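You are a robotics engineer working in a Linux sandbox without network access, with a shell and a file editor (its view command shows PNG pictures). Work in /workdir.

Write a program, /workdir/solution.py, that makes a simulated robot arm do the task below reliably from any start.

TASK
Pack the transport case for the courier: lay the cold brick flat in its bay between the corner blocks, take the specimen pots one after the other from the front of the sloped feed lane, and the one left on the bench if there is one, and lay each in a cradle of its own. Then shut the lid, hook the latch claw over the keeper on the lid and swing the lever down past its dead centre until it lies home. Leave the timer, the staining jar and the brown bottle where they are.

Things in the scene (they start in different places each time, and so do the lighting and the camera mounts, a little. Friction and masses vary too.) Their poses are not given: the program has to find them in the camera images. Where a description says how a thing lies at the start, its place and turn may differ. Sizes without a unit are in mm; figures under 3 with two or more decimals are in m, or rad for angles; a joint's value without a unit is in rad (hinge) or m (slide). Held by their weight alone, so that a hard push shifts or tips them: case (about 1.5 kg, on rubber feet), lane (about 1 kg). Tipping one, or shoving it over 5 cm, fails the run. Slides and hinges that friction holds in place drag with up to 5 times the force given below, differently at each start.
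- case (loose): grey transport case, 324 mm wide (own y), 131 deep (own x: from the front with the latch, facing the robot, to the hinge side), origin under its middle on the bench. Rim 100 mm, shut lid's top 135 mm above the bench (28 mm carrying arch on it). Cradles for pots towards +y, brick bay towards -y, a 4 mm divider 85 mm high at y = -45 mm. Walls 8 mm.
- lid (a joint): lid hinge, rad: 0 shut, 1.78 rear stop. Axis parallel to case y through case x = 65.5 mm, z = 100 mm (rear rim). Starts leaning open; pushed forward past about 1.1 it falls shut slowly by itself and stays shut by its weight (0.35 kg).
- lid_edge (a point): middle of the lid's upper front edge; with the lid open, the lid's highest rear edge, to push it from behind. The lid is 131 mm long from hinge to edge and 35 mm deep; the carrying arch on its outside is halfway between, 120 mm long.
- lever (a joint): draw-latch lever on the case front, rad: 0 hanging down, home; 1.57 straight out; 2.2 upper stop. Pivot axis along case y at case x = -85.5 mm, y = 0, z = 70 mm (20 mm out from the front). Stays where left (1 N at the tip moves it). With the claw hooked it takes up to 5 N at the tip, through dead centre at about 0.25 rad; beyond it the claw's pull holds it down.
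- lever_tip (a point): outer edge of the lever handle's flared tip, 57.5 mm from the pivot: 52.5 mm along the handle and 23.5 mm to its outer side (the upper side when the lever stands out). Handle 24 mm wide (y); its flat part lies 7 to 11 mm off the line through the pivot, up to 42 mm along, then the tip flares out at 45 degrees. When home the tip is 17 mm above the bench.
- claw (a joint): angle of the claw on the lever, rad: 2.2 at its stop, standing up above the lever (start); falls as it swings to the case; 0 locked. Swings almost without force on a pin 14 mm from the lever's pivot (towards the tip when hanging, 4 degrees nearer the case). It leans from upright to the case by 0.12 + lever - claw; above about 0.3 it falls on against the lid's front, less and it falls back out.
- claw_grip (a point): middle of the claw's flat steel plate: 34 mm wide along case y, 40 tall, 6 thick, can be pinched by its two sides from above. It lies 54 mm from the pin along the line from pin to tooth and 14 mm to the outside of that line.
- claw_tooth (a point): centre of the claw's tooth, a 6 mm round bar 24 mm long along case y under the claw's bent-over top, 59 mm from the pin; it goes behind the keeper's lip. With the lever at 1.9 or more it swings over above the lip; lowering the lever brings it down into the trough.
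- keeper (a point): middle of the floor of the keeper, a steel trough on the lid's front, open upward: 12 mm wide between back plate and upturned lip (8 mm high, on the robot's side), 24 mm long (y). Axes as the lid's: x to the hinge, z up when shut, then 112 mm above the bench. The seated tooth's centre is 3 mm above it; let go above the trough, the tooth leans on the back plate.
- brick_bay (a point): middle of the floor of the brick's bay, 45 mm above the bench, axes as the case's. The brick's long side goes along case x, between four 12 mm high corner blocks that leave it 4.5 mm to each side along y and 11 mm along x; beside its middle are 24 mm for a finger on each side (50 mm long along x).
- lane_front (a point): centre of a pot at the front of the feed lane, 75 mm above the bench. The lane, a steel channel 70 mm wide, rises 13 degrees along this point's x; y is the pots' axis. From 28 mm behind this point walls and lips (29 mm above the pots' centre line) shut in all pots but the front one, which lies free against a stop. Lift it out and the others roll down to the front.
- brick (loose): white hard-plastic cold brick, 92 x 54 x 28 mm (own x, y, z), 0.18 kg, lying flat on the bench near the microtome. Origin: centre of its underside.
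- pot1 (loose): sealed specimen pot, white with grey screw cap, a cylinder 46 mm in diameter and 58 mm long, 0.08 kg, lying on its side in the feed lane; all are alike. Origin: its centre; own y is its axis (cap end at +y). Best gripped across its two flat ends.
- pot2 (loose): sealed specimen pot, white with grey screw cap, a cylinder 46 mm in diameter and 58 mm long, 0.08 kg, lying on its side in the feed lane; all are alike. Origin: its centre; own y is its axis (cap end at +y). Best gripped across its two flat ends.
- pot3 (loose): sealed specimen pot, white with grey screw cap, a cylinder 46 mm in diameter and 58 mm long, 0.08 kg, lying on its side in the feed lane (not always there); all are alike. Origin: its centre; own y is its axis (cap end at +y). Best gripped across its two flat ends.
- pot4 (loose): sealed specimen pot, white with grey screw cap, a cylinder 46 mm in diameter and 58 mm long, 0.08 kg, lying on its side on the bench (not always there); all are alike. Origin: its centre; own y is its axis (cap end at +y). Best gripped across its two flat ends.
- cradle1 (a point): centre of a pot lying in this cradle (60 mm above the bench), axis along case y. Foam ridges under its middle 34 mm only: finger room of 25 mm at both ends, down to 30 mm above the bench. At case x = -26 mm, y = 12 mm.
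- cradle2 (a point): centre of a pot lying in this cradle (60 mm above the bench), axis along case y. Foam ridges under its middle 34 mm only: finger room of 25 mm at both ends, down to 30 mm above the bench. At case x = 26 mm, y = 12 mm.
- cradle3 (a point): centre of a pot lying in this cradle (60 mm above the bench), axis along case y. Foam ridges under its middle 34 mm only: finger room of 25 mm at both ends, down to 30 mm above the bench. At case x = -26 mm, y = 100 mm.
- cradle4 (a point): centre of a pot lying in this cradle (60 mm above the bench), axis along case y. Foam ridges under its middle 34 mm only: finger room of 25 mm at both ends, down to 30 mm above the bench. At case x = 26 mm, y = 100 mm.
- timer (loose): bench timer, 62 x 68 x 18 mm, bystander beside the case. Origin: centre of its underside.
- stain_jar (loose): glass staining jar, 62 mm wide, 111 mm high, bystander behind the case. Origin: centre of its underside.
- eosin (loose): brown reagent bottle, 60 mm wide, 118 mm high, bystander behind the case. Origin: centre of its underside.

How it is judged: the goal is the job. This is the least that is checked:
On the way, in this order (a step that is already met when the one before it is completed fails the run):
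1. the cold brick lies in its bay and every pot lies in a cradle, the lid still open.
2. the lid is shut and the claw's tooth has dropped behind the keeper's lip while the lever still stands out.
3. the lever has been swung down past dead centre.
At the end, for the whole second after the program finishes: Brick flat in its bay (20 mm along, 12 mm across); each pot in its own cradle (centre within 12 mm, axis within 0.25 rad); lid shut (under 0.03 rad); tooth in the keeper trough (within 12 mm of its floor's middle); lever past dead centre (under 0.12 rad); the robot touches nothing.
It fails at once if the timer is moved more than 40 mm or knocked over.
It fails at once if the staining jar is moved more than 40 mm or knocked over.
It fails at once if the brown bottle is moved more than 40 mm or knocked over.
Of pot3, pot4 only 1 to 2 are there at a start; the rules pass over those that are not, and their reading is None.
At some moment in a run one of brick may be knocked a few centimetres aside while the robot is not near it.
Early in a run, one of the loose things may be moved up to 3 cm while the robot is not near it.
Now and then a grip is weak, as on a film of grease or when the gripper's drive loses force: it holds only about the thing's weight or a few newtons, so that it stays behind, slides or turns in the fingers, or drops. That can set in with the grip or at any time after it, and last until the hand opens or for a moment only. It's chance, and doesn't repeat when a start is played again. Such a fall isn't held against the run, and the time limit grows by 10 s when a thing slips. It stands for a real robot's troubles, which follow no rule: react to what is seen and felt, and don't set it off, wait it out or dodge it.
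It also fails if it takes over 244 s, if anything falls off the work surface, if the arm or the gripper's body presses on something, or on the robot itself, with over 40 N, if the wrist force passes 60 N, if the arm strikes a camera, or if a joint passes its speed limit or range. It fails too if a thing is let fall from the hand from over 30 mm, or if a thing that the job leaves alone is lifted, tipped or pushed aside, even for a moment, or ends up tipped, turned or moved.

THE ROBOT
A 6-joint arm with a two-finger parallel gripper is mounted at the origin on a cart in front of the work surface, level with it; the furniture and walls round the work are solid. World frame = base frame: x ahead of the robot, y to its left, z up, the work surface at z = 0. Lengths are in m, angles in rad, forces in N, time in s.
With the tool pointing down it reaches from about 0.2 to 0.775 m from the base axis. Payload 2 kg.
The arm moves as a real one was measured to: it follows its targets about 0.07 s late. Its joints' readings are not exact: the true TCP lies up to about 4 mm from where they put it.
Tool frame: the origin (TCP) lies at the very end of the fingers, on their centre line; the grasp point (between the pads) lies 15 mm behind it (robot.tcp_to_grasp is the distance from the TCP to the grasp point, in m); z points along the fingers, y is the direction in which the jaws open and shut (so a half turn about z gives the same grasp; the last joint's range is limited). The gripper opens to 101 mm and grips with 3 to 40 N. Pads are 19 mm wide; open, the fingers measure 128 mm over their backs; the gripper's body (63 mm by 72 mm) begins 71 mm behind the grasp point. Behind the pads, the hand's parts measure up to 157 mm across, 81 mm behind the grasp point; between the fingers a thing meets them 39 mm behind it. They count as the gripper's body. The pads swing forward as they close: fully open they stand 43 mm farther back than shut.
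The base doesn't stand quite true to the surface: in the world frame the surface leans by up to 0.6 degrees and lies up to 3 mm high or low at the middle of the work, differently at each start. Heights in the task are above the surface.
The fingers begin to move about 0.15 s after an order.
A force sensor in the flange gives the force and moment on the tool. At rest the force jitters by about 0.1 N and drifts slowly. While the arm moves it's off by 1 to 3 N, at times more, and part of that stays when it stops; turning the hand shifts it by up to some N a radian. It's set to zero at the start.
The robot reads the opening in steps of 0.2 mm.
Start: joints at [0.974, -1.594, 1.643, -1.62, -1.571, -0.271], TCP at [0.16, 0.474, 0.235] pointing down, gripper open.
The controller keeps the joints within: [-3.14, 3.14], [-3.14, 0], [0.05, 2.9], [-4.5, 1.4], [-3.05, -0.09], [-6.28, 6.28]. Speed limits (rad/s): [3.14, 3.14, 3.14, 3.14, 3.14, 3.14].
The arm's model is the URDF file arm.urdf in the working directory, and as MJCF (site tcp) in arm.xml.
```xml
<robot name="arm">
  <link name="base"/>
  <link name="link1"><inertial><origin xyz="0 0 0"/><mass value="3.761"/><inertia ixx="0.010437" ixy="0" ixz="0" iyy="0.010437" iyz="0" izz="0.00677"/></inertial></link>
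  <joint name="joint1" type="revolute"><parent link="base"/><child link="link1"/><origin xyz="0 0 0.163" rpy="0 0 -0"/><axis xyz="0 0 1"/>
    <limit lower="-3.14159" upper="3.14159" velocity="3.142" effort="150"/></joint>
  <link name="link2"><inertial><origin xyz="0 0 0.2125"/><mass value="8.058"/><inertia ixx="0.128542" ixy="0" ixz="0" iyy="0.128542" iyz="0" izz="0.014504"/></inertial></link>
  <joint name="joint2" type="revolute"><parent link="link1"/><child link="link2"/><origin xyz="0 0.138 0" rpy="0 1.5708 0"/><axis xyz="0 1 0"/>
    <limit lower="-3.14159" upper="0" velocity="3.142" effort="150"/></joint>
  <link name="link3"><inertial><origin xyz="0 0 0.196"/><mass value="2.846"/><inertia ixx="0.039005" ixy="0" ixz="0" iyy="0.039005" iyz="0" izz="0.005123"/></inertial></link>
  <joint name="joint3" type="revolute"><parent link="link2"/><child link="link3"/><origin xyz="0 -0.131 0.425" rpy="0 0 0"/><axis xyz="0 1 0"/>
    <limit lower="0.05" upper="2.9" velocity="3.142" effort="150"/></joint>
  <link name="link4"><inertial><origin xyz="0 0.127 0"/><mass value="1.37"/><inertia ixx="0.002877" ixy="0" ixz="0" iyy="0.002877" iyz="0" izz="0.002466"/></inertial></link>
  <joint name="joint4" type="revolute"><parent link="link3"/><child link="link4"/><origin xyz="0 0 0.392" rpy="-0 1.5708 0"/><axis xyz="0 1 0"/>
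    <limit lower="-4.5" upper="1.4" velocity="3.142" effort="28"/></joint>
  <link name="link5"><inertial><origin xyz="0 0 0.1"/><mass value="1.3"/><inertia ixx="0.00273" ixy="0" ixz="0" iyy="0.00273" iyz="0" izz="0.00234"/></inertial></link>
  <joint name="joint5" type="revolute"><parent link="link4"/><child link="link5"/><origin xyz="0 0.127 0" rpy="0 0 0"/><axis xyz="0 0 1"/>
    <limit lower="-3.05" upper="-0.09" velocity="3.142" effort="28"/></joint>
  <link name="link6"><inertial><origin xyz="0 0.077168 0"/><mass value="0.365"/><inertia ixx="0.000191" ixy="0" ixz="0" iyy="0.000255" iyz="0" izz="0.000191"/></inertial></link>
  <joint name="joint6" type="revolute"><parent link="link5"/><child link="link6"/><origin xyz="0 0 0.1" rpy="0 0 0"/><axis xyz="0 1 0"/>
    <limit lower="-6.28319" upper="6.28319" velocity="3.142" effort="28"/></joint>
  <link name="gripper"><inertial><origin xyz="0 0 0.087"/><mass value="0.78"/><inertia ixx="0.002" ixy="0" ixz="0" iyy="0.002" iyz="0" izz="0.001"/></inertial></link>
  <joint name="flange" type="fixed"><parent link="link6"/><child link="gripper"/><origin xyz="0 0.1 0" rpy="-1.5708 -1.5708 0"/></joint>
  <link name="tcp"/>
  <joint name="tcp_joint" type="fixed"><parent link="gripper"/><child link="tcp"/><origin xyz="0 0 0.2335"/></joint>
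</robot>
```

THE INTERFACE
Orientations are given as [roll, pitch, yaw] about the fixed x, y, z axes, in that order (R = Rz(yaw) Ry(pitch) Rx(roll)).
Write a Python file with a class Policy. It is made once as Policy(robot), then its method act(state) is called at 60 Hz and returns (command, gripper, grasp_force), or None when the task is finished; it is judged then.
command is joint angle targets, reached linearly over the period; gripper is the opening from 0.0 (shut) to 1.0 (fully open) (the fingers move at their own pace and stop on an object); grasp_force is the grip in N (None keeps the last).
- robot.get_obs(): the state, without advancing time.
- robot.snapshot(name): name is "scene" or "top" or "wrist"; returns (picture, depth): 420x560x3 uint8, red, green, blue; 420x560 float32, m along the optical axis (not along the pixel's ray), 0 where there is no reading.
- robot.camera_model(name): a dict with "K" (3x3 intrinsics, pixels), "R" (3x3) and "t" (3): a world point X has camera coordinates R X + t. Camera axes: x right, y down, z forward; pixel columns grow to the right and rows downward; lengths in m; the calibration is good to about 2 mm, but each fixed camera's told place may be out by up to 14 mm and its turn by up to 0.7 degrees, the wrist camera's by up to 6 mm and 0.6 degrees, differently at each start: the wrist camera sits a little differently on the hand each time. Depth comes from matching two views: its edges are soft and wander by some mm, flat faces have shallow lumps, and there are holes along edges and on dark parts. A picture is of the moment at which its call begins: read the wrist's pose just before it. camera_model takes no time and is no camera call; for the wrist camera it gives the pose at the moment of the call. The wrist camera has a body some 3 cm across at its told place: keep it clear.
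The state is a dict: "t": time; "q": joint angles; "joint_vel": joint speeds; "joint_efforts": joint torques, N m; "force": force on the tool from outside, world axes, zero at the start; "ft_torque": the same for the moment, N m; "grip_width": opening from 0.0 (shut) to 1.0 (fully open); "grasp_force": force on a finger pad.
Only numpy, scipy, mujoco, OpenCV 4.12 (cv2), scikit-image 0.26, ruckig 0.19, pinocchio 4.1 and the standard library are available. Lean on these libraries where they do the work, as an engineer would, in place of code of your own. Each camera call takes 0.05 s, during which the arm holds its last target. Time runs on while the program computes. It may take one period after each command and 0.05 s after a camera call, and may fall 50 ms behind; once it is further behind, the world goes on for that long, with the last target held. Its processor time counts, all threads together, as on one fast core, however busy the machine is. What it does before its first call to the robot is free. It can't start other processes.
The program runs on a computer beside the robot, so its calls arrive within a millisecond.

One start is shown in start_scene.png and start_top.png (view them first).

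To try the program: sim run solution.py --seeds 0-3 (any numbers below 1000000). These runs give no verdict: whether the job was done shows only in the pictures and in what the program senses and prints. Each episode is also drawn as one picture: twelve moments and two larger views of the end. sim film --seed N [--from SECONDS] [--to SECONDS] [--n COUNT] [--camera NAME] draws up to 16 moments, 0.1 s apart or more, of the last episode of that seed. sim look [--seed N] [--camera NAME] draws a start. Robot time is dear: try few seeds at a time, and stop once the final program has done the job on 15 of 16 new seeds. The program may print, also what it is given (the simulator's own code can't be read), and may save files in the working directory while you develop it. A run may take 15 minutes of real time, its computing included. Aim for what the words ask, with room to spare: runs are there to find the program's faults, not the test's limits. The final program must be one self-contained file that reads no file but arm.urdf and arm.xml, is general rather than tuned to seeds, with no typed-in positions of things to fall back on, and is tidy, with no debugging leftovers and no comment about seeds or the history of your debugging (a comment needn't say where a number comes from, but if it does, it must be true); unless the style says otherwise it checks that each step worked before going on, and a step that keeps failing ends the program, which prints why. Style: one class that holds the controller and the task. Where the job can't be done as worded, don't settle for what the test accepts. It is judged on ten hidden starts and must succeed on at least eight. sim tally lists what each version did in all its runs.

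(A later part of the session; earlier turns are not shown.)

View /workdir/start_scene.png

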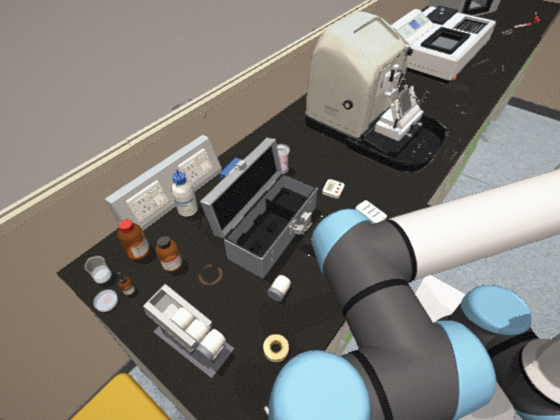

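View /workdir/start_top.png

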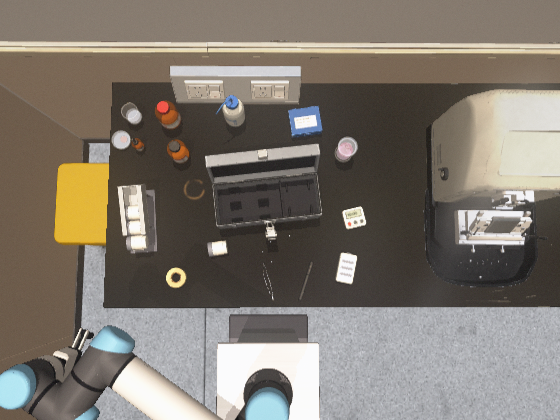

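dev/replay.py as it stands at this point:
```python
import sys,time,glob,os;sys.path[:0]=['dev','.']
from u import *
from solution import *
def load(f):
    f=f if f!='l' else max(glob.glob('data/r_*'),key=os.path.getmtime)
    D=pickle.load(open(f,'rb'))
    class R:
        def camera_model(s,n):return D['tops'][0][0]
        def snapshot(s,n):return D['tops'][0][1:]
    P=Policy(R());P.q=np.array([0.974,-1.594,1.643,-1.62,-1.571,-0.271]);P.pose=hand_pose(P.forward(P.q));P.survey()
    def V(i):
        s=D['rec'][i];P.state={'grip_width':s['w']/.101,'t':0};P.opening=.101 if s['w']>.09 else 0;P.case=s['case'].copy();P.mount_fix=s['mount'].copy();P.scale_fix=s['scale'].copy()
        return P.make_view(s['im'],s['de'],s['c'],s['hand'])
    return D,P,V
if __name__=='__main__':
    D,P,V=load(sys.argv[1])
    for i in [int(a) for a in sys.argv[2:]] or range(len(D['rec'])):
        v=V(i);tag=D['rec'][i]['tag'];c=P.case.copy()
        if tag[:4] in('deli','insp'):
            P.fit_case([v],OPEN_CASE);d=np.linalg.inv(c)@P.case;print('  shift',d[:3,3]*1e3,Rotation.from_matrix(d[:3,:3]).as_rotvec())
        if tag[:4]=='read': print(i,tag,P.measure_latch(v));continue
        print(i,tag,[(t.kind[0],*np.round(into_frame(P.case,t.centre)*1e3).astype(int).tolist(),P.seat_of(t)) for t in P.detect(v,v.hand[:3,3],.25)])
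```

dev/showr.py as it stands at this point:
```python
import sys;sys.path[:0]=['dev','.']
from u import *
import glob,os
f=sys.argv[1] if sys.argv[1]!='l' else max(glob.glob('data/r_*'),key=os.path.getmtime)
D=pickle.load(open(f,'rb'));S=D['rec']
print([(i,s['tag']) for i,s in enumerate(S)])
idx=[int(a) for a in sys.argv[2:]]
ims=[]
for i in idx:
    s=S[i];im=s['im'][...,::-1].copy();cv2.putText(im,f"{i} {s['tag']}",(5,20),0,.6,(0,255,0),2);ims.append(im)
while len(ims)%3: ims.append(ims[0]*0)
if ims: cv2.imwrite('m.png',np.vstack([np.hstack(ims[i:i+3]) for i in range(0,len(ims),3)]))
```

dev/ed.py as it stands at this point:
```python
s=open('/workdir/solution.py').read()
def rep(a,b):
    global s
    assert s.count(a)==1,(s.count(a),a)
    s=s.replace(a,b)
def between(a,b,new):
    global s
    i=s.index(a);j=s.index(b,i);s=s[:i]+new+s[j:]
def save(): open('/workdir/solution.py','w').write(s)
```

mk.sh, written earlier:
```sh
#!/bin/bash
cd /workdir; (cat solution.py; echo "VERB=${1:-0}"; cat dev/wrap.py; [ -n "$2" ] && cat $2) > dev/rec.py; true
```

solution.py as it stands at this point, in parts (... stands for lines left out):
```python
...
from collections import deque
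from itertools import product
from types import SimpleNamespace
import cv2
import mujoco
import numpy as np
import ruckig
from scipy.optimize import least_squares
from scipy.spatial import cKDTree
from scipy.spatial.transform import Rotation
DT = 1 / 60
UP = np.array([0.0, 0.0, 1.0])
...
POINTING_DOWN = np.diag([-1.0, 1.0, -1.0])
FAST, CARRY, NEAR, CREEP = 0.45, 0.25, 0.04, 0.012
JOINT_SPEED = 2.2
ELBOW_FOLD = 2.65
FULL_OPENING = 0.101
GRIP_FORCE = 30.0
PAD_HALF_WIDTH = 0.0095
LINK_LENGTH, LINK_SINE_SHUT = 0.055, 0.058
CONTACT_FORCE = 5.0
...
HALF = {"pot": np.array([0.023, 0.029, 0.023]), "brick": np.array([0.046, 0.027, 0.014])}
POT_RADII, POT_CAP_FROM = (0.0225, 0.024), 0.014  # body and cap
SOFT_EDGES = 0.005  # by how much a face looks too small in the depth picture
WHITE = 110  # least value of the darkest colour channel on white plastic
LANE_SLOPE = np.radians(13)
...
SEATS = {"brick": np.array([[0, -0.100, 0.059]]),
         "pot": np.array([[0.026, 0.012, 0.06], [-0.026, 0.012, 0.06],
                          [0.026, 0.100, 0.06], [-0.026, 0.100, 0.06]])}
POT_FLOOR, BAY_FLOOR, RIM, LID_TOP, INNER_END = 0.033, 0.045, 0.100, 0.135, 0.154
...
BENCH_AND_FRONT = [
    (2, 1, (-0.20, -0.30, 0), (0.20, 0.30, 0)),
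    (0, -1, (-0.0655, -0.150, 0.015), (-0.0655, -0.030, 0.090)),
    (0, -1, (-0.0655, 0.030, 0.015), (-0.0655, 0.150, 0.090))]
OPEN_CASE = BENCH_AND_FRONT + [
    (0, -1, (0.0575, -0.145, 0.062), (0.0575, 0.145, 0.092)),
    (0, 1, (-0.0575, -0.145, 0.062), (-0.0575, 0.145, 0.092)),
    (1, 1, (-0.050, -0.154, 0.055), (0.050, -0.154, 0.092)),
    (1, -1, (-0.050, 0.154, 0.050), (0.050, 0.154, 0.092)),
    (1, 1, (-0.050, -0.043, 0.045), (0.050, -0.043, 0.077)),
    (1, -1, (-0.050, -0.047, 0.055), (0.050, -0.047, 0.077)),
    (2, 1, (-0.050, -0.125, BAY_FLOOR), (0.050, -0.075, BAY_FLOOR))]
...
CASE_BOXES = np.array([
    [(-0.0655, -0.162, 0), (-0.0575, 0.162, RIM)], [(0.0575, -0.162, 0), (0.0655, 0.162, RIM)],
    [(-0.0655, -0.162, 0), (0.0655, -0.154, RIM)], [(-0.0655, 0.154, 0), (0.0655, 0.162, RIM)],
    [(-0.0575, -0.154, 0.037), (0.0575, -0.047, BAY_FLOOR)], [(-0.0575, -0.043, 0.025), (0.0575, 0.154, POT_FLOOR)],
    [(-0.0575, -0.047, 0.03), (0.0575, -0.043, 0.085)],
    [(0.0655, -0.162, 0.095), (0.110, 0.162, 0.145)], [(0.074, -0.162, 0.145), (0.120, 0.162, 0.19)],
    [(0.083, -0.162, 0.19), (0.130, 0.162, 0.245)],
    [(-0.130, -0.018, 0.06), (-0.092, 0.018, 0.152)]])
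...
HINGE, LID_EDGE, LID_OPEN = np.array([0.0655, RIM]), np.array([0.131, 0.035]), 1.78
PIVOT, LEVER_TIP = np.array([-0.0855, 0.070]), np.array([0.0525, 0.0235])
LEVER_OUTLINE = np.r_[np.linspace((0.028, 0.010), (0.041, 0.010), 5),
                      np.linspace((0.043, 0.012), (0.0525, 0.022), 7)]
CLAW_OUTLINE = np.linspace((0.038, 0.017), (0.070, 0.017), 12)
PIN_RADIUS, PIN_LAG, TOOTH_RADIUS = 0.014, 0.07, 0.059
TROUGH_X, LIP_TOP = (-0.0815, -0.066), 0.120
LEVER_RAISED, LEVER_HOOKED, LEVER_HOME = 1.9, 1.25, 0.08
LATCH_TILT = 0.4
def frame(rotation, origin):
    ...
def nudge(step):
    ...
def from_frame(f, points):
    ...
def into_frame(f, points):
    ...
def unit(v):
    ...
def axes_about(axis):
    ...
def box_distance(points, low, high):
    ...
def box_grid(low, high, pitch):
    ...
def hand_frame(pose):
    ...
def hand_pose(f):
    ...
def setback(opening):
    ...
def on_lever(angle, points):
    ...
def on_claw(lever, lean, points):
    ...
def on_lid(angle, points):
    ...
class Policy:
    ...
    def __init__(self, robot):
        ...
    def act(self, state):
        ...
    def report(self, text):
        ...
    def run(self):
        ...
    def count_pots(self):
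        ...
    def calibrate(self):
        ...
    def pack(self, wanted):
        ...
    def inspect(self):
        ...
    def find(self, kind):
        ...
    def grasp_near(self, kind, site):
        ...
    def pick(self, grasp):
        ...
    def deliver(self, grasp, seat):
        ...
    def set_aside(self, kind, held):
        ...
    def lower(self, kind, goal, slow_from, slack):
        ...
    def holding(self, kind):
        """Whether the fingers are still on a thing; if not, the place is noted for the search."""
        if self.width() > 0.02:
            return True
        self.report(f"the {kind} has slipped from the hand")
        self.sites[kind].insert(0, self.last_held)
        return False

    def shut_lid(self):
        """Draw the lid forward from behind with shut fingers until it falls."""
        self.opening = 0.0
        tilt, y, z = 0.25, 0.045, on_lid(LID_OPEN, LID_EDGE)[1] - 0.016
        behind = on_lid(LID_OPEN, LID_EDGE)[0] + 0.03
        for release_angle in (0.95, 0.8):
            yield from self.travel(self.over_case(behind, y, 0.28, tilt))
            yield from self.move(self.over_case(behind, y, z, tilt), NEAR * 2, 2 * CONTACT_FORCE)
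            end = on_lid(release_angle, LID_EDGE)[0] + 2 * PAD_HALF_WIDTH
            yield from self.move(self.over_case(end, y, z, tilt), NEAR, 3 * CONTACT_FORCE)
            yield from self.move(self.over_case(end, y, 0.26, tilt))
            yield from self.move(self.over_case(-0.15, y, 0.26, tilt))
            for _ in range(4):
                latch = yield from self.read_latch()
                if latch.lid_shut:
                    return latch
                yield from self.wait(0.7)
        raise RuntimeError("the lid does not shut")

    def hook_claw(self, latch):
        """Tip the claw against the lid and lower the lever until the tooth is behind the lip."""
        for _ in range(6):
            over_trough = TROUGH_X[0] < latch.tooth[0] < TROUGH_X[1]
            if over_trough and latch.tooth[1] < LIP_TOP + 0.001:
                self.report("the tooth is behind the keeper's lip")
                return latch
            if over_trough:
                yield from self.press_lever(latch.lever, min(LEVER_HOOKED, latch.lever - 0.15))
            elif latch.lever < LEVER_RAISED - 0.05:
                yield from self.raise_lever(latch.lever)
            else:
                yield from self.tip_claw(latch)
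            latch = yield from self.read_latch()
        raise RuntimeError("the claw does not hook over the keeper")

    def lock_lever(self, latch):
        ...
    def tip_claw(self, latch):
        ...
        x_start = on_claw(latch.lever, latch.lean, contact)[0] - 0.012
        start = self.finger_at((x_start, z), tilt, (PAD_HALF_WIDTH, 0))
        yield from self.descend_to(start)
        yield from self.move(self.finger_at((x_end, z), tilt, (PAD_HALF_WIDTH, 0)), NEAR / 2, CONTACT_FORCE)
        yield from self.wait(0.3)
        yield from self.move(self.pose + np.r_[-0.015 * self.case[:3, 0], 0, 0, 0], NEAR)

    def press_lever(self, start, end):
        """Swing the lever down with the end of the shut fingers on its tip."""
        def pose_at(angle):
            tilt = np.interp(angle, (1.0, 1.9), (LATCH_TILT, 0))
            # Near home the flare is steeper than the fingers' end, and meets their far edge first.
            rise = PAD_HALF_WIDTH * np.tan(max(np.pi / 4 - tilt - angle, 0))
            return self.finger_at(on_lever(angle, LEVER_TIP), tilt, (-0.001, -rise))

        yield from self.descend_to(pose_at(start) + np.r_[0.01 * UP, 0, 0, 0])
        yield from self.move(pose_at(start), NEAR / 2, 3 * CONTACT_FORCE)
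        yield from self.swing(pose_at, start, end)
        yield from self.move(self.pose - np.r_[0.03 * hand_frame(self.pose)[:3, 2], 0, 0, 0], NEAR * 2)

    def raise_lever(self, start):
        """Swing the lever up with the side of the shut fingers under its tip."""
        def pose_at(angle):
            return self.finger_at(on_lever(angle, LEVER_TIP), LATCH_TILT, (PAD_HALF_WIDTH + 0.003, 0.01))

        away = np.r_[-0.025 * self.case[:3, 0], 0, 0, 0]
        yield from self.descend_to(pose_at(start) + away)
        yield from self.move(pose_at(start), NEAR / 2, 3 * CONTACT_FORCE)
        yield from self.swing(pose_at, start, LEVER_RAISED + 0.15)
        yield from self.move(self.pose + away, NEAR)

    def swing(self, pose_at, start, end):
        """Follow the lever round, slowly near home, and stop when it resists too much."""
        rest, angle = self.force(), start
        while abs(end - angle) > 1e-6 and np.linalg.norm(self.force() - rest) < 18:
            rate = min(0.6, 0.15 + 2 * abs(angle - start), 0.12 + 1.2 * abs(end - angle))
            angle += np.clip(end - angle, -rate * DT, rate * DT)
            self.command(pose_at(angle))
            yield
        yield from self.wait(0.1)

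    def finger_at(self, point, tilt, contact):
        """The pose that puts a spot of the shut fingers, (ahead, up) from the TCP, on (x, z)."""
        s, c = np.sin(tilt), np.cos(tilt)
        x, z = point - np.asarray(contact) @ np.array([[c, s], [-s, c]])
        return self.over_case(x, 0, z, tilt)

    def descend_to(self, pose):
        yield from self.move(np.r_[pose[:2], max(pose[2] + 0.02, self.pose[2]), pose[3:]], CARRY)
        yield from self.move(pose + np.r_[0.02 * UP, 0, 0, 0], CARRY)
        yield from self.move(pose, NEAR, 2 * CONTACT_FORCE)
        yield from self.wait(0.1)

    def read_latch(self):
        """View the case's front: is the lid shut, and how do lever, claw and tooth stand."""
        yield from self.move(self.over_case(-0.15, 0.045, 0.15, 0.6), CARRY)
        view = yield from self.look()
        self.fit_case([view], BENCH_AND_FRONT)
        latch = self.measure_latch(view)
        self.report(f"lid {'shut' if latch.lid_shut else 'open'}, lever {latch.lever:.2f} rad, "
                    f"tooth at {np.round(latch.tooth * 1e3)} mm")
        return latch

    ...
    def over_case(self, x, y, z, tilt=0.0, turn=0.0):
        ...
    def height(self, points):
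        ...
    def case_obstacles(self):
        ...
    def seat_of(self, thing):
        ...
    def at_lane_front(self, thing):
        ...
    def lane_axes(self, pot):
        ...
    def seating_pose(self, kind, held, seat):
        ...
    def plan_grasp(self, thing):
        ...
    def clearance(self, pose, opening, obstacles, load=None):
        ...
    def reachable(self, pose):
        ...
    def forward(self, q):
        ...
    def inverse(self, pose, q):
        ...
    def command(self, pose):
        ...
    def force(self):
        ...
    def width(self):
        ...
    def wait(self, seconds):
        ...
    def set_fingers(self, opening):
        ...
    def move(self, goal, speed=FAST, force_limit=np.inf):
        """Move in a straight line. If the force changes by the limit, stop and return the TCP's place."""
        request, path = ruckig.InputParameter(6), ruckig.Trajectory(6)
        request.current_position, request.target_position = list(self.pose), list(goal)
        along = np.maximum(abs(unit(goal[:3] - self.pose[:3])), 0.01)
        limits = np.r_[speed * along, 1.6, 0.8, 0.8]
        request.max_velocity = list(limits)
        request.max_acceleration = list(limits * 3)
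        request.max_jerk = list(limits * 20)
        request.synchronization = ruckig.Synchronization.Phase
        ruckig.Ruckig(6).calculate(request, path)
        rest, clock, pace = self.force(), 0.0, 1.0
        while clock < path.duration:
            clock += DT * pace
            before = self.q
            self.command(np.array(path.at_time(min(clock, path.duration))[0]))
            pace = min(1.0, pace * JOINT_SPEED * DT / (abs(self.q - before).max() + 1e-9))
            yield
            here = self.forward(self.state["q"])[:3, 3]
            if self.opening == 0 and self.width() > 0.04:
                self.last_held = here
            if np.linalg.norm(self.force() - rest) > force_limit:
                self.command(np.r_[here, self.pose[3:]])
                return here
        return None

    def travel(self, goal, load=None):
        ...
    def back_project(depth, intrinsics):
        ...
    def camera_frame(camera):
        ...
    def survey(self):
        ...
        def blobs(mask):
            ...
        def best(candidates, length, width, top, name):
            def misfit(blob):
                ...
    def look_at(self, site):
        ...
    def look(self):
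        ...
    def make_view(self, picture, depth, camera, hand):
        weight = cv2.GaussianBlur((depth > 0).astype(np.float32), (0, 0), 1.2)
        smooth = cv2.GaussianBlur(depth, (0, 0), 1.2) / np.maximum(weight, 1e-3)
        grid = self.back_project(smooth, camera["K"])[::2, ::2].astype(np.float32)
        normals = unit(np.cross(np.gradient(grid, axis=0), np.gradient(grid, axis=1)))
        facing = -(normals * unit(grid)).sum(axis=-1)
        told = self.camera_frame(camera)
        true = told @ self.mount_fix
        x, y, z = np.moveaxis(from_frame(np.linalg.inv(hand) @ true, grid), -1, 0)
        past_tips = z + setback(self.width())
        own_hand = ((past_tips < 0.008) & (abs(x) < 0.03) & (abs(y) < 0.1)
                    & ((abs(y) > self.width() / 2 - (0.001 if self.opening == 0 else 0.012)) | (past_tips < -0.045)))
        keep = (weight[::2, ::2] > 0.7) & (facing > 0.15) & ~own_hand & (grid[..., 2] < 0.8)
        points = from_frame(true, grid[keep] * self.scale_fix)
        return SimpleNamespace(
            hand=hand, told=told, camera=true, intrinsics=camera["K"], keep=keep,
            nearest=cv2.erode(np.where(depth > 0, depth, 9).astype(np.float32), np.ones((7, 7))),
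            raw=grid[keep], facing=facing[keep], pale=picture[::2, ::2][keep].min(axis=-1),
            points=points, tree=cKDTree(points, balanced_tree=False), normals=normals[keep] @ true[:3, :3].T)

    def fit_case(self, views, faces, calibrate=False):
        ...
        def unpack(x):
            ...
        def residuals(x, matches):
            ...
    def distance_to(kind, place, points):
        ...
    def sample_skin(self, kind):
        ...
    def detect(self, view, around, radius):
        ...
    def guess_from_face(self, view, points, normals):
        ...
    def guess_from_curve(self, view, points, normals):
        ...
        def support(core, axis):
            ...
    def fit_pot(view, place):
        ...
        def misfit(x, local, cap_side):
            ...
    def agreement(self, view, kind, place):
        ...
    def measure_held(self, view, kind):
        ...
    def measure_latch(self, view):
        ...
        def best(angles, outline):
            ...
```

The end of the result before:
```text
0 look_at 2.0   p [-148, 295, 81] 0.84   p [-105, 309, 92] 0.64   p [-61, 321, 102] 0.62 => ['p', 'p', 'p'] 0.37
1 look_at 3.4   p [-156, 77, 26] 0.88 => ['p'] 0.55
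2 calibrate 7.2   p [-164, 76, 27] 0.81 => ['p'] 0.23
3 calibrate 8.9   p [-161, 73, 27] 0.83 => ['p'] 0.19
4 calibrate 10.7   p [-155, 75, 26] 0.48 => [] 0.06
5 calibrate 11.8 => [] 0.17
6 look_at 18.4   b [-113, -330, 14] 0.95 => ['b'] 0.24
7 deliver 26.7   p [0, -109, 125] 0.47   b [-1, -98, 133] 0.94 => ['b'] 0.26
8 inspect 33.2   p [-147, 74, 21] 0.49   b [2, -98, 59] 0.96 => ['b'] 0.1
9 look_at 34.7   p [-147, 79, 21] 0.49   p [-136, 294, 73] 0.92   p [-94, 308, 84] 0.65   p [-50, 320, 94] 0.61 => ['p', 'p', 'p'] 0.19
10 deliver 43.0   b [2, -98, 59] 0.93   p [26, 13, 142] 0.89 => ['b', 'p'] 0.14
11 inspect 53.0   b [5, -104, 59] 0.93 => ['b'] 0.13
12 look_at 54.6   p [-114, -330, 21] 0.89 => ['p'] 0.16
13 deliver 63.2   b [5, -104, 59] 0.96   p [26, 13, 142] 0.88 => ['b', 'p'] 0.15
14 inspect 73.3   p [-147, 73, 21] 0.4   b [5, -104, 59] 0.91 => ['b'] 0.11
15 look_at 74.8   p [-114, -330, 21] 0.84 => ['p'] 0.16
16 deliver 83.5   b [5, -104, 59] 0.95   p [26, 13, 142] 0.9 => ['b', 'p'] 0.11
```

```bash
cd /workdir; dev/mk.sh 0; time sim run dev/rec.py --seeds 0
```

```text
seed 0: ran (183.87 s, 2.06 s of it while the program computed)
  peaks (forces smoothed over 0.04 s; joint_speed as a share of its limit): {'wrist_N': 46.01, 'joint_speed': 0.68}
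  printed:
       3.4 s  pots: 3 in the lane, 1 on the bench
       case [0.562 0.041 0.007] -0.112 [0.994  0.994  0.9938]
        contact 15.8 short by [ 0.  -0.1 13.8] 0.012
      16.5 s  wrist camera corrected by [-4.7 -3.4  0.4] mm
        pick brick [-0.112 -0.331  0.014] [-0.08  0.2  -0.  ] 0.072 True
        held (array([  2.1,   0.1, -10.4]), array([-0.02,  1.  , -0.  ]), array([-0.19, -0.01, -0.98])) 0.0533
        contact 32.6 short by [-0.   0.   2.8] 0.012
        inspect 35.8 [('b', 2, -98, 59)]
      35.8 s  seated: 1 brick, 0 pots; lying wrong in the case: 0
        pick pot [-0.137  0.293  0.074] [0.21 0.45 0.  ] 0.076 True
        held (array([ -1. ,   0.2, -13.2]), array([-0.01, -1.  ,  0.01]), array([-0.  , -0.01, -1.  ])) 0.0577
        contact 52.3 short by [ 0.5 -0.1  1.5] 0.012
        inspect 55.4 [('b', 5, -104, 59), ('p', 27, 11, 59)]
      55.4 s  seated: 1 brick, 1 pots; lying wrong in the case: 0
        pick pot [-0.136  0.293  0.073] [0.22 0.45 0.  ] 0.076 True
        held (array([ -1.1,   0.1, -13.2]), array([ 0.  , -1.  ,  0.01]), array([-0.  , -0.01, -1.  ])) 0.0577
        contact 73.0 short by [ 0.6 -0.1  2. ] 0.012
        inspect 75.9 [('b', 5, -104, 59), ('p', -25, 12, 59), ('p', 27, 11, 59)]
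      75.9 s  seated: 1 brick, 2 pots; lying wrong in the case: 0
        pick pot [-0.137  0.293  0.073] [0.23 0.45 0.  ] 0.076 True
        held (array([ -1. ,  -0.1, -13.2]), array([ 0., -1.,  0.]), array([-0., -0., -1.])) 0.0577
        contact 93.4 short by [ 0.6 -0.1  2.2] 0.012
        inspect 96.7 [('b', 5, -104, 59), ('p', 27, 96, 59), ('p', -25, 13, 59), ('p', 27, 12, 59)]
      96.7 s  seated: 1 brick, 3 pots; lying wrong in the case: 0
        pick pot [-0.147  0.077  0.021] [0.35 0.45 0.  ] 0.067 True
        held (array([-1.4,  0.2, -6.1]), array([-0.03, -1.  ,  0.01]), array([-0.  , -0.01, -1.  ])) 0.0575
        contact 116.7 short by [ 0.5 -0.   2.1] 0.012
        inspect 119.9 [('b', 4, -104, 59), ('p', -25, 96, 59), ('p', 27, 96, 59), ('p', -26, 12, 59), ('p', 27, 11, 59)]
     119.9 s  seated: 1 brick, 4 pots; lying wrong in the case: 0
     119.9 s  all is packed
        contact 124.0 short by [ 97.3 -10.8   2.2] 0.04
     126.8 s  lid open, lever 2.03 rad, tooth at [-99. 134.] mm
     128.1 s  lid open, lever 2.03 rad, tooth at [-99. 134.] mm
     129.2 s  lid open, lever 2.02 rad, tooth at [-99. 134.] mm
     130.3 s  lid open, lever 2.02 rad, tooth at [-99. 134.] mm
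     141.0 s  lid shut, lever 2.02 rad, tooth at [-99. 134.] mm
     147.9 s  lid shut, lever 2.02 rad, tooth at [-72. 128.] mm
        contact 151.4 short by [ 0.1 -0.   2.7] 0.02
     153.9 s  lid shut, lever 1.98 rad, tooth at [-72. 127.] mm
        contact 157.4 short by [ 0.1 -0.   2.4] 0.02
     159.9 s  lid shut, lever 1.91 rad, tooth at [-72. 126.] mm
        contact 163.4 short by [0.1 0.  3.4] 0.02
     165.9 s  lid shut, lever 1.86 rad, tooth at [-72. 125.] mm
        contact 169.4 short by [-0.1  0.   2.1] 0.02
     173.6 s  lid shut, lever 1.29 rad, tooth at [-73. 118.] mm
     173.6 s  the tooth is behind the keeper's lip
     182.5 s  lid shut, lever 0.03 rad, tooth at [-77. 115.] mm
     182.5 s  done: the case is packed, shut and latched
    data/r_2196987.pkl
seed 0 drawn, picture: /workdir/pics/film_5_0.png
1 run

real	4m10.278s
user	0m0.028s
sys	0m0.005s
```

```bash
cd /workdir; cat > dev/trace.py <<'E'
import sys;sys.path[:0]=['dev','.']
from replay import *
D,P,V=load(sys.argv[1]);L=D['log'];a,b=float(sys.argv[2]),float(sys.argv[3]);C=D['case']
m=(L[:,0]>a)&(L[:,0]<b);l=L[m];F=(l[:,10:13]-l[:10,10:13].mean(0))@C[:3,:3];p=into_frame(C,l[:,7:10])
W=1600;im=np.full((900,W,3),255,np.uint8);x=((l[:,0]-a)/(b-a)*W)
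for g in range(-30,31,10):cv2.line(im,(0,250-g*7),(W,250-g*7),(200,200,200));cv2.putText(im,str(g),(0,250-g*7),0,.4,(0,0,0))
for g in range(-150,301,50):cv2.line(im,(0,int(780-g*.8)),(W,int(780-g*.8)),(200,200,200));cv2.putText(im,str(g),(0,int(780-g*.8)),0,.4,(0,0,0))
for t in np.arange(np.ceil(a),b,max(1,(b-a)//30)):u=int((t-a)/(b-a)*W);cv2.line(im,(u,0),(u,900),(230,230,230));cv2.putText(im,str(int(t)),(u,12),0,.4,(0,0,0))
for k,c in enumerate([(0,0,255),(0,160,0),(255,0,0)]):
    cv2.polylines(im,[np.c_[x,250-F[:,k]*7].astype(np.int32)],False,c);cv2.polylines(im,[np.c_[x,780-p[:,k]*800].astype(np.int32)],False,c)
cv2.polylines(im,[np.c_[x,250-l[:,14]*7].astype(np.int32)],False,(0,0,0));cv2.polylines(im,[np.c_[x,780-l[:,13]*80].astype(np.int32)],False,(0,0,0))
cv2.imwrite('t.png',im)
E
python3 dev/trace.py l 120 184; sim film --seed 0 --from 122 --to 137 --n 16 --camera scene; python3 dev/showr.py l 20 24 25 26 29 30
```

View /workdir/t.png

```text
picture: /workdir/pics/part_0_0.png
[(0, 'look_at 1.9'), (1, 'look_at 3.4'), (2, 'calibrate 7.0'), (3, 'calibrate 8.8'), (4, 'calibrate 10.6'), (5, 'calibrate 11.7'), (6, 'look_at 18.3'), (7, 'deliver 29.2'), (8, 'inspect 35.8'), (9, 'look_at 37.5'), (10, 'deliver 48.8'), (11, 'inspect 55.4'), (12, 'look_at 58.2'), (13, 'deliver 69.4'), (14, 'inspect 75.9'), (15, 'look_at 78.9'), (16, 'deliver 89.9'), (17, 'inspect 96.7'), (18, 'look_at 99.6'), (19, 'look_at 102.5'), (20, 'deliver 113.2'), (21, 'inspect 119.9'), (22, 'read_latch 126.8'), (23, 'read_latch 128.1'), (24, 'read_latch 129.2'), (25, 'read_latch 130.3'), (26, 'read_latch 141.0'), (27, 'read_latch 147.9'), (28, 'read_latch 153.9'), (29, 'read_latch 159.9'), (30, 'read_latch 165.9'), (31, 'read_latch 173.6'), (32, 'read_latch 182.5')]
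```

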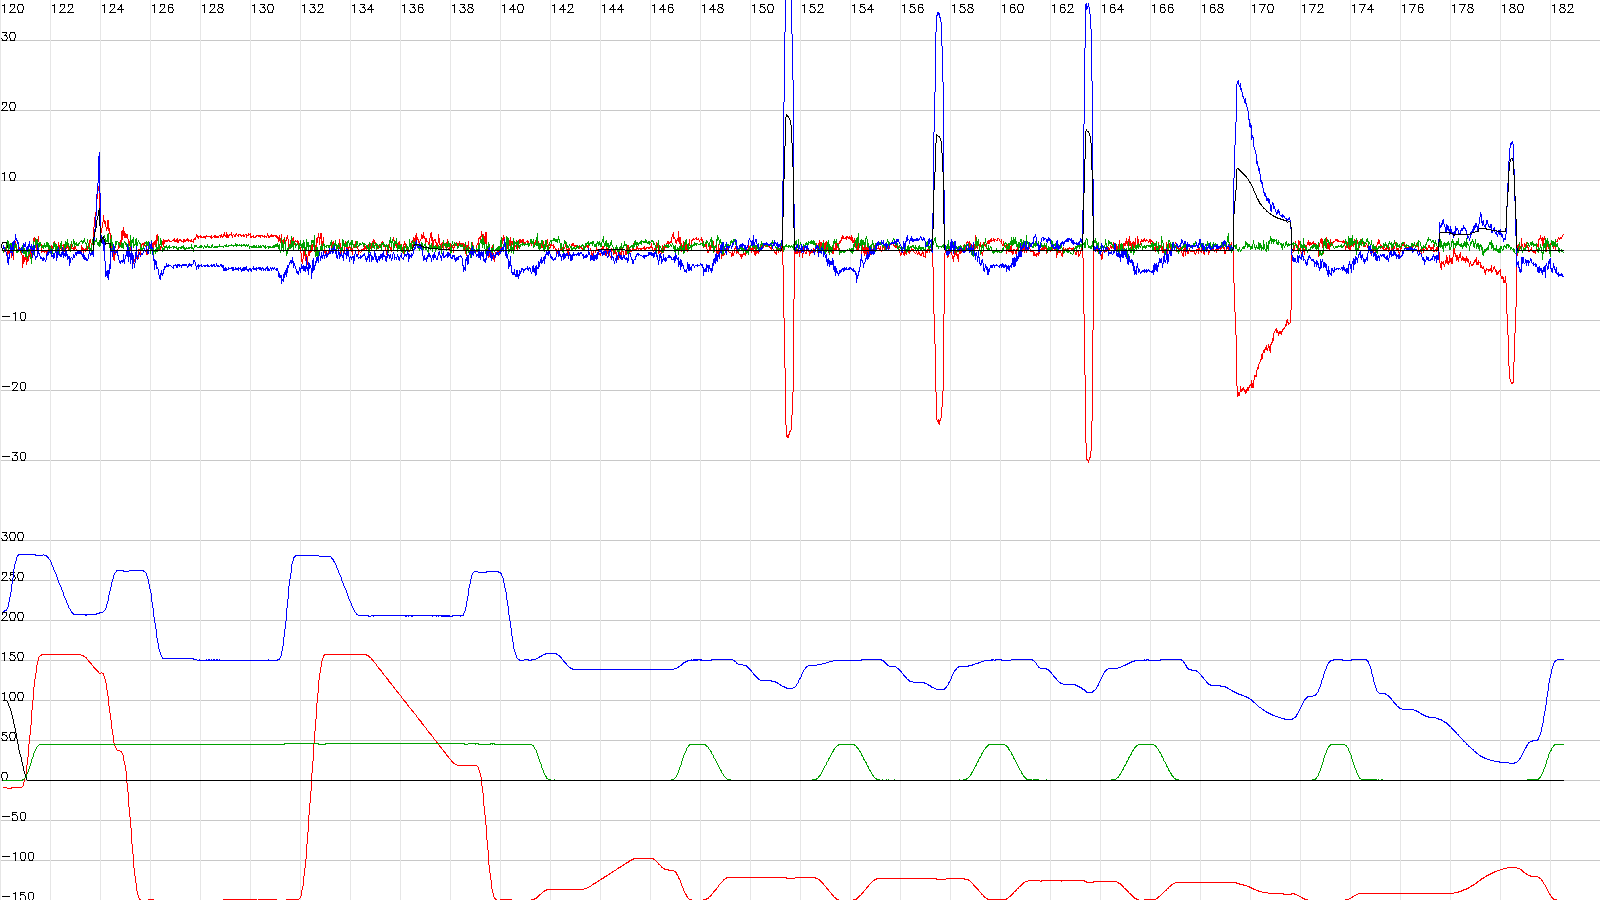

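View /workdir/pics/part_0_0.png

View /workdir/m.png

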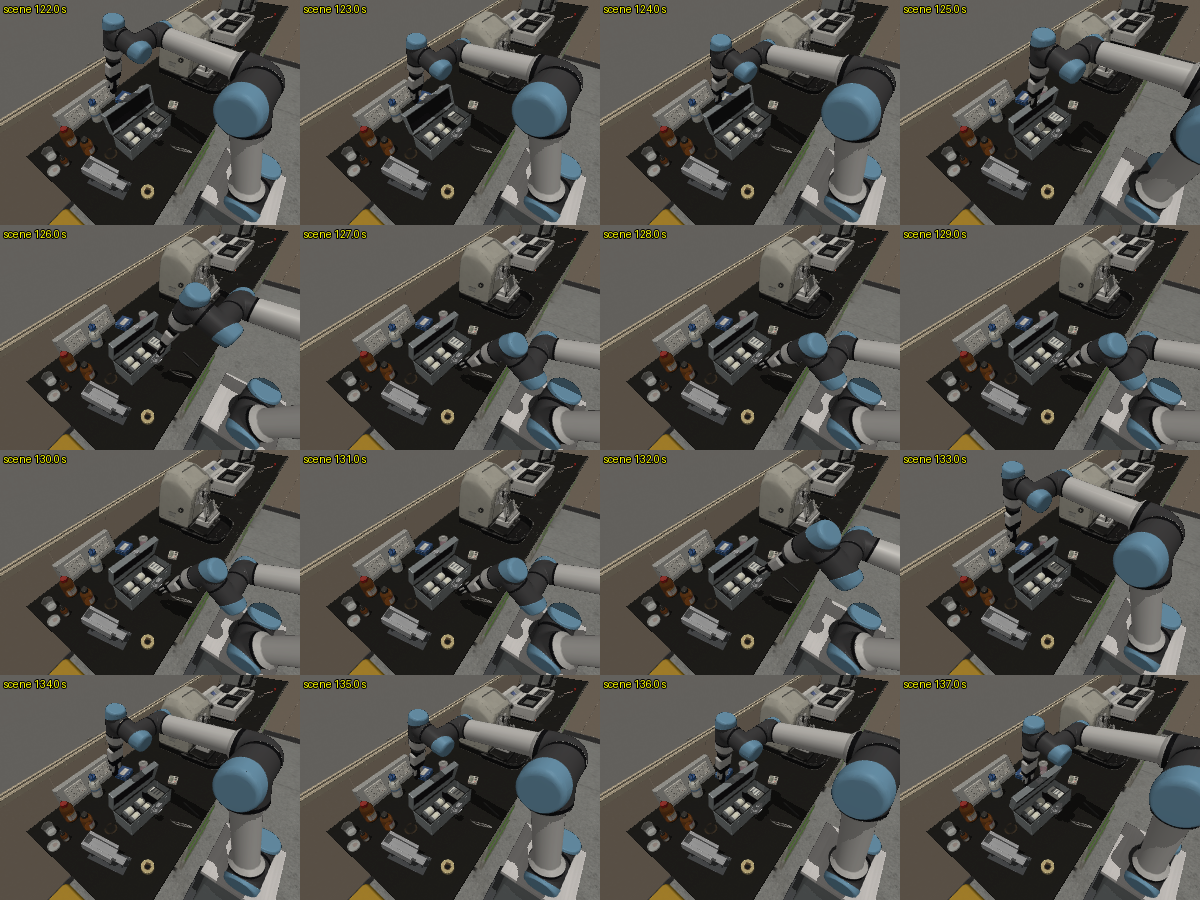

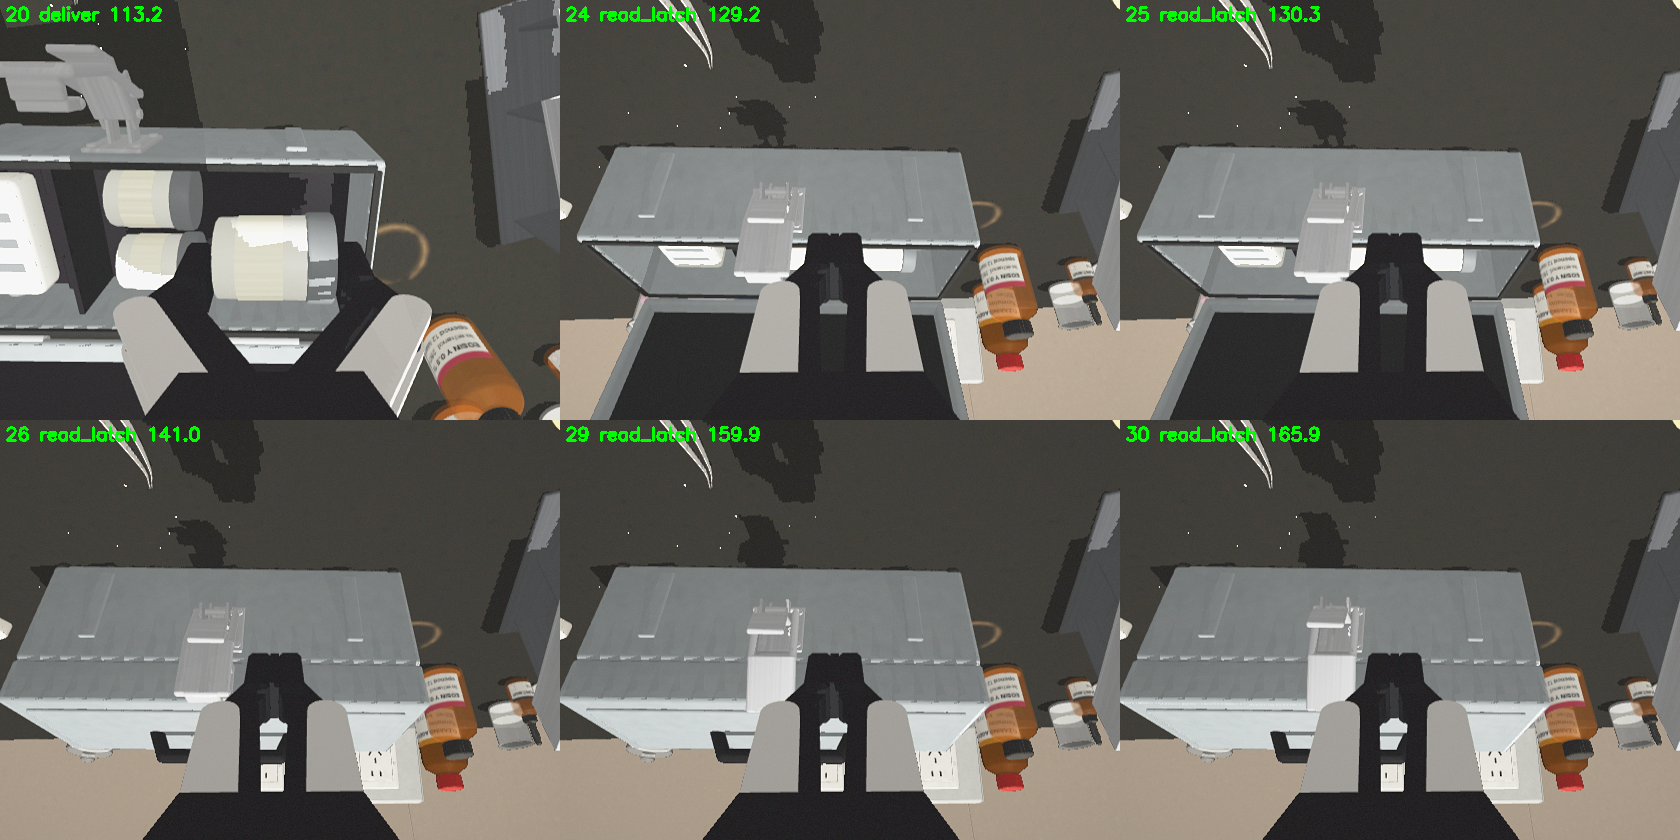

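```bash
cd /workdir; python3 - <<'E'
import sys;sys.path[:0]=['dev','.']
from replay import *
D,P,V=load('l')
for i in (6,9,19):
    v=V(i);T=into_frame(v.hand,v.points);m=(T[:,2]<.03)&(abs(T[:,1])<.12)&(abs(T[:,0])<.05)
    print(m.sum(),(m&(v.facing>.35)).sum());print(np.c_[T[m]*1e3,v.facing[m]][v.facing[m]>.3][:12].round(2))
E
```

```text
358 262
[[  5.94 -37.65 -82.51   0.48]
 [  5.93 -37.03 -82.5    0.47]
 [  5.98 -36.39 -82.54   0.4 ]
 [  5.71 -35.88 -82.27   0.33]
 [  6.89  31.2  -83.03   0.35]
 [  6.52  37.02 -82.62   0.44]
 [  6.59  37.63 -82.68   0.62]
 [  6.71  38.21 -82.8    0.66]
 [  5.81 -38.07 -83.21   0.83]
 [  5.88 -37.42 -83.28   0.7 ]
 [  5.87 -36.81 -83.26   0.73]
 [  5.9  -36.17 -83.29   0.76]]
299 214
[[  5.54 -37.82 -82.08   0.3 ]
 [  6.27  37.13 -82.35   0.43]
 [  6.47  37.69 -82.54   0.85]
 [  5.81 -38.06 -83.19   0.68]
 [  5.86 -37.42 -83.23   0.64]
 [  5.75 -36.85 -83.11   0.54]
 [  5.45 -36.36 -82.81   0.5 ]
 [  5.48 -35.72 -82.84   0.43]
 [  5.72 -35.   -83.07   0.45]
 [  5.71 -34.39 -83.06   0.6 ]
 [  5.47 -33.86 -82.82   0.38]
 [  6.91  29.75 -83.87   0.4 ]]
531 413
[[-22.1  -92.69  27.79   0.39]
 [-21.91 -91.32  27.49   0.45]
 [-21.76 -89.98  27.24   0.44]
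 [-21.79 -88.79  27.31   0.46]
 [-22.09 -87.81  27.86   0.45]
 [-22.27 -86.73  28.2    0.46]
 [-22.33 -85.55  28.31   0.44]
 [-22.41 -84.39  28.48   0.42]
 [-22.46 -83.21  28.59   0.42]
 [-22.43 -81.96  28.56   0.5 ]
 [-22.41 -80.72  28.53   0.49]
 [-22.62 -79.65  28.93   0.47]]
```

```bash
cd /workdir; cat > dev/ed7.py <<'E'
from ed import *
between('''        own_hand = (''','''        keep =''','''        in_grip = (abs(y) < self.width() / 2 - 0.001) & (past_tips > -0.045) & (self.opening == 0)
        own_hand = (past_tips < 0.008) & (abs(x) < 0.03) & (abs(y) < 0.1) & ~in_grip
''')
between('''    def shut_lid(self):''','''    def hook_claw''','''    def shut_lid(self):
        """Draw the lid forward from behind with the side of the shut fingers until it falls."""
        tilt = 0.2

        def pose_at(angle):
            # The fingers slide toward the edge as they go, so that their friction helps and can't jam it.
            overlap = np.interp(angle, (1.3, LID_OPEN), (0.012, 0.022))
            overhang = overlap * np.tan(max(angle + tilt - np.pi / 2, 0))
            spot = on_lid(angle, LID_EDGE + (-overlap, overhang))
            return self.finger_at(spot, tilt, (-PAD_HALF_WIDTH, 0), y=0.045)

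        self.opening = 0.0
        start, over = pose_at(LID_OPEN + 0.08), self.case[2, 3] + 0.27
        for release in (0.9, 0.7):
            yield from self.travel(np.r_[start[:2], over, start[3:]])
            yield from self.move(start, 2 * NEAR, 2 * CONTACT_FORCE)
            yield from self.swing(pose_at, LID_OPEN + 0.08, release, 0.5)
            yield from self.move(np.r_[self.pose[:2], over, self.pose[3:]])
            yield from self.move(self.over_case(-0.15, 0.045, 0.25, 0.5))
            for _ in range(4):
                latch = yield from self.read_latch()
                if latch.lid_shut:
                    return latch
                yield from self.wait(0.7)
        raise RuntimeError("the lid does not shut")

''')
between('''    def press_lever''','''    def descend_to''','''    def press_lever(self, start, end):
        """Swing the lever down with the end of the shut fingers on its tip."""
        def pose_at(angle):
            # The fingers lean into the tip's path and slide a little along it, so that friction helps.
            tilt = np.clip(0.5 * (1.25 - angle), -LATCH_TILT, LATCH_TILT)
            ahead = np.interp(angle, (0, 0.8, 1.2, 2.1), (-0.003, 0.002, 0.002, -0.004))
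            # Near home the flare is steeper than the fingers' end, and meets their far edge first.
            rise = (PAD_HALF_WIDTH - ahead) * np.tan(max(np.pi / 4 - tilt - angle, 0))
            return self.finger_at(on_lever(angle, LEVER_TIP), tilt, (ahead, -rise))

        yield from self.descend_to(pose_at(start + 0.1))
        yield from self.swing(pose_at, start + 0.1, end, 0.6)
        yield from self.move(self.pose - np.r_[0.025 * hand_frame(self.pose)[:3, 2], 0, 0, 0], CARRY)

    def raise_lever(self, start):
        """Swing the lever up with the side of the shut fingers under its tip."""
        def pose_at(angle):
            behind = np.interp(angle, (1.0, 2.1), (0.016, 0.007))
            return self.finger_at(on_lever(angle, LEVER_TIP), LATCH_TILT, (PAD_HALF_WIDTH + 0.003, behind))

        away = np.r_[-0.025 * self.case[:3, 0], 0, 0, 0]
        yield from self.descend_to(pose_at(start - 0.15) + away)
        yield from self.move(pose_at(start - 0.15), NEAR, 2 * CONTACT_FORCE)
        yield from self.swing(pose_at, start - 0.15, LEVER_RAISED + 0.15, 0.6)
        yield from self.move(self.pose + away, CARRY)

    def swing(self, pose_at, start, end, top_rate):
        """Follow a hinged part round, gently at both ends, and stop if it resists too much."""
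        rest, angle = self.force(), start
        while abs(end - angle) > 1e-6:
            if np.linalg.norm(self.force() - rest) > (12 if angle < LEVER_HOME else 22):
                self.command(np.r_[self.forward(self.state["q"])[:3, 3], self.pose[3:]])
                break
            rate = min(top_rate, 0.15 + 1.5 * abs(angle - start), 0.1 + 1.2 * abs(end - angle))
            angle += np.clip(end - angle, -rate * DT, rate * DT)
            self.command(pose_at(angle))
            yield
        yield from self.wait(0.1)

    def finger_at(self, point, tilt, contact, y=0.0):
        """The pose that puts a spot of the shut fingers, (ahead, behind) the TCP, on the case's (x, z)."""
        s, c = np.sin(tilt), np.cos(tilt)
        x, z = point - np.asarray(contact) @ np.array([[c, s], [-s, c]])
        return self.over_case(x, y, z, tilt)

''')
between('''    def descend_to''','''    def read_latch''','''    def descend_to(self, pose):
        """From the place where the latch is viewed, go over a pose and down to it."""
        yield from self.move(np.r_[pose[:2], max(pose[2] + 0.015, self.pose[2]), pose[3:]], CARRY)
        yield from self.move(pose + np.r_[0.015 * UP, 0, 0, 0], CARRY)
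        yield from self.move(pose, NEAR, 2 * CONTACT_FORCE)

''')
between('''        limits = np.r_[speed''','''        request.synchronization''','''        request.max_velocity = list(np.r_[speed * along, 1.7, 1.0, 1.0])
        push = np.r_[(0.4 + 2.2 * speed) * along, 5.0, 3.0, 3.0]
        request.max_acceleration, request.max_jerk = list(push), list(10 * push)
''')
save()
E
python3 dev/ed7.py; dev/mk.sh 0; time sim run dev/rec.py --seeds 1-2
```

```text
seed 1: ran (118.33 s, 1.48 s of it while the program computed)
  peaks (forces smoothed over 0.04 s; joint_speed as a share of its limit): {'wrist_N': 12.01, 'joint_speed': 0.7}
  printed:
       5.1 s  pots: 3 in the lane, 1 on the bench
       case [0.593 0.055 0.003] 0.112 [0.9994 0.9994 0.9987]
        contact 16.4 short by [ 0.1 -0.  14.5] 0.012
      17.0 s  wrist camera corrected by [ 1.9 -2.3 -0.2] mm
        pick brick [-0.234 -0.301  0.014] [-0.32 -0.    0.  ] 0.072 True
        held (array([  0.5,   0. , -10.2]), array([-0.01, -1.  , -0.  ]), array([-0.,  0., -1.])) 0.0533
        contact 29.0 short by [-0.1  0.   2.9] 0.012
        inspect 31.9 [('b', 0, -98, 59)]
      31.9 s  seated: 1 brick, 0 pots; lying wrong in the case: 0
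        pick pot [-0.093  0.299  0.073] [ 0.02 -0.    0.  ] 0.076 True
        held (array([ -0.7,   0.1, -13.8]), array([ 0.01,  1.  , -0.01]), array([-0.  , -0.01, -1.  ])) 0.0577
        contact 43.1 short by [0.5 0.  1.6] 0.012
        inspect 45.8 [('b', -10, -104, 59), ('p', 27, 13, 59)]
      45.8 s  seated: 1 brick, 1 pots; lying wrong in the case: 0
        pick pot [-0.093  0.299  0.073] [ 0.01 -0.    0.  ] 0.076 True
        held (array([ -0.6,  -0. , -13.9]), array([ 0.,  1., -0.]), array([-0., -0., -1.])) 0.0577
        contact 57.0 short by [0.4 0.  1.9] 0.012
        inspect 59.5 [('p', -25, 12, 58), ('b', -10, -104, 59), ('p', 27, 13, 58)]
      59.5 s  seated: 1 brick, 2 pots; lying wrong in the case: 0
        pick pot [-0.093  0.299  0.073] [ 0. -0.  0.] 0.076 True
        held (array([ -0.6,   0.2, -13.9]), array([ 0.02,  1.  , -0.01]), array([-0.  , -0.01, -1.  ])) 0.0577
        contact 70.4 short by [0.4 0.  2.5] 0.012
        inspect 73.3 [('p', -25, 12, 59), ('b', -10, -103, 59), ('p', 27, 96, 58), ('p', 27, 13, 58)]
      73.3 s  seated: 1 brick, 3 pots; lying wrong in the case: 0
        pick pot [-0.149  0.145  0.021] [ 1.16 -0.    0.  ] 0.076 True
        held (array([ -0.4,   0.1, -13.8]), array([-0.  ,  1.  , -0.01]), array([-0.  , -0.01, -1.  ])) 0.0577
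        contact 86.2 short by [0.5 0.  1.7] 0.012
        inspect 89.0 [('p', -25, 12, 58), ('b', -10, -105, 59), ('p', -25, 96, 58), ('p', 27, 96, 58), ('p', 27, 12, 58)]
      89.0 s  seated: 1 brick, 4 pots; lying wrong in the case: 0
      89.0 s  all is packed
       case shift [ 0.6 -0.  -1.5] [-0.003  0.     0.   ]
      97.1 s  lid shut, lever 2.03 rad, tooth at [-99. 134.] mm
     102.6 s  lid shut, lever 2.04 rad, tooth at [-72. 128.] mm
     109.6 s  lid shut, lever 1.27 rad, tooth at [-73. 118.] mm
     109.6 s  the tooth is behind the keeper's lip
     117.0 s  lid shut, lever 0.03 rad, tooth at [-77. 115.] mm
     117.0 s  done: the case is packed, shut and latched
    data/r_2199663.pkl
seed 2: ran (104.7 s, 1.67 s of it while the program computed)
  peaks (forces smoothed over 0.04 s; joint_speed as a share of its limit): {'wrist_N': 11.02, 'joint_speed': 0.7}
  printed:
       3.2 s  pots: 2 in the lane, 1 on the bench
       case [ 0.559 -0.067  0.001] -0.093 [0.9981 0.9981 0.9973]
        contact 14.5 short by [-0.1 -0.1 15.8] 0.012
      15.1 s  wrist camera corrected by [-2.4 -4.2 -2.2] mm
        pick brick [-0.141 -0.252  0.014] [-0.49 -0.    0.  ] 0.072 True
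        held (array([  2.1,  -0. , -10.3]), array([-0.02, -1.  ,  0.01]), array([ 0.  , -0.01, -1.  ])) 0.0533
        contact 26.6 short by [-0.   0.   2.9] 0.012
        inspect 29.5 [('b', 0, -97, 59)]
      29.5 s  seated: 1 brick, 0 pots; lying wrong in the case: 0
        pick pot [-0.151  0.446  0.074] [ 0.13 -0.    0.  ] 0.076 True
        held (array([ -0.5,   0.3, -13.5]), array([ 0.01, -1.  ,  0.01]), array([-0.  , -0.01, -1.  ])) 0.0577
        contact 41.8 short by [ 0.6 -0.1  1.8] 0.012
        inspect 44.4 [('b', 11, -103, 59), ('p', 27, 12, 59)]
      44.4 s  seated: 1 brick, 1 pots; lying wrong in the case: 0
        pick pot [-0.151  0.446  0.074] [ 0.12 -0.    0.  ] 0.076 True
        held (array([ -0.9,   0.3, -13.8]), array([ 0.01, -1.  ,  0.01]), array([-0.  , -0.01, -1.  ])) 0.0577
        contact 56.6 short by [ 0.4 -0.1  2.1] 0.012
        inspect 59.1 [('b', 11, -103, 59), ('p', -26, 12, 58), ('p', 27, 12, 59)]
      59.1 s  seated: 1 brick, 2 pots; lying wrong in the case: 0
        pick pot [-0.144  0.231  0.021] [ 0.56 -0.    0.  ] 0.076 True
        held (array([ -0.5,   0.2, -11.5]), array([-0.02, -1.  ,  0.01]), array([-0.  , -0.01, -1.  ])) 0.0573
        contact 72.6 short by [ 0.6 -0.1  1.9] 0.012
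        inspect 75.5 [('b', 11, -103, 59), ('p', -26, 12, 58), ('p', 27, 96, 59), ('p', 27, 12, 58)]
      75.5 s  seated: 1 brick, 3 pots; lying wrong in the case: 0
      75.5 s  all is packed
       case shift [ 0.7 -0.  -1.7] [-0.002  0.     0.002]
      83.5 s  lid shut, lever 2.08 rad, tooth at [-96. 135.] mm
      88.8 s  lid shut, lever 2.08 rad, tooth at [-72. 129.] mm
      95.9 s  lid shut, lever 1.28 rad, tooth at [-73. 118.] mm
      95.9 s  the tooth is behind the keeper's lip
     103.3 s  lid shut, lever 0.03 rad, tooth at [-77. 115.] mm
     103.3 s  done: the case is packed, shut and latched
    data/r_2199329.pkl
seed 1 drawn, picture: /workdir/pics/film_7_1.png
seed 2 drawn, picture: /workdir/pics/film_7_2.png
2 run

real	2m48.662s
user	0m0.021s
sys	0m0.012s
```

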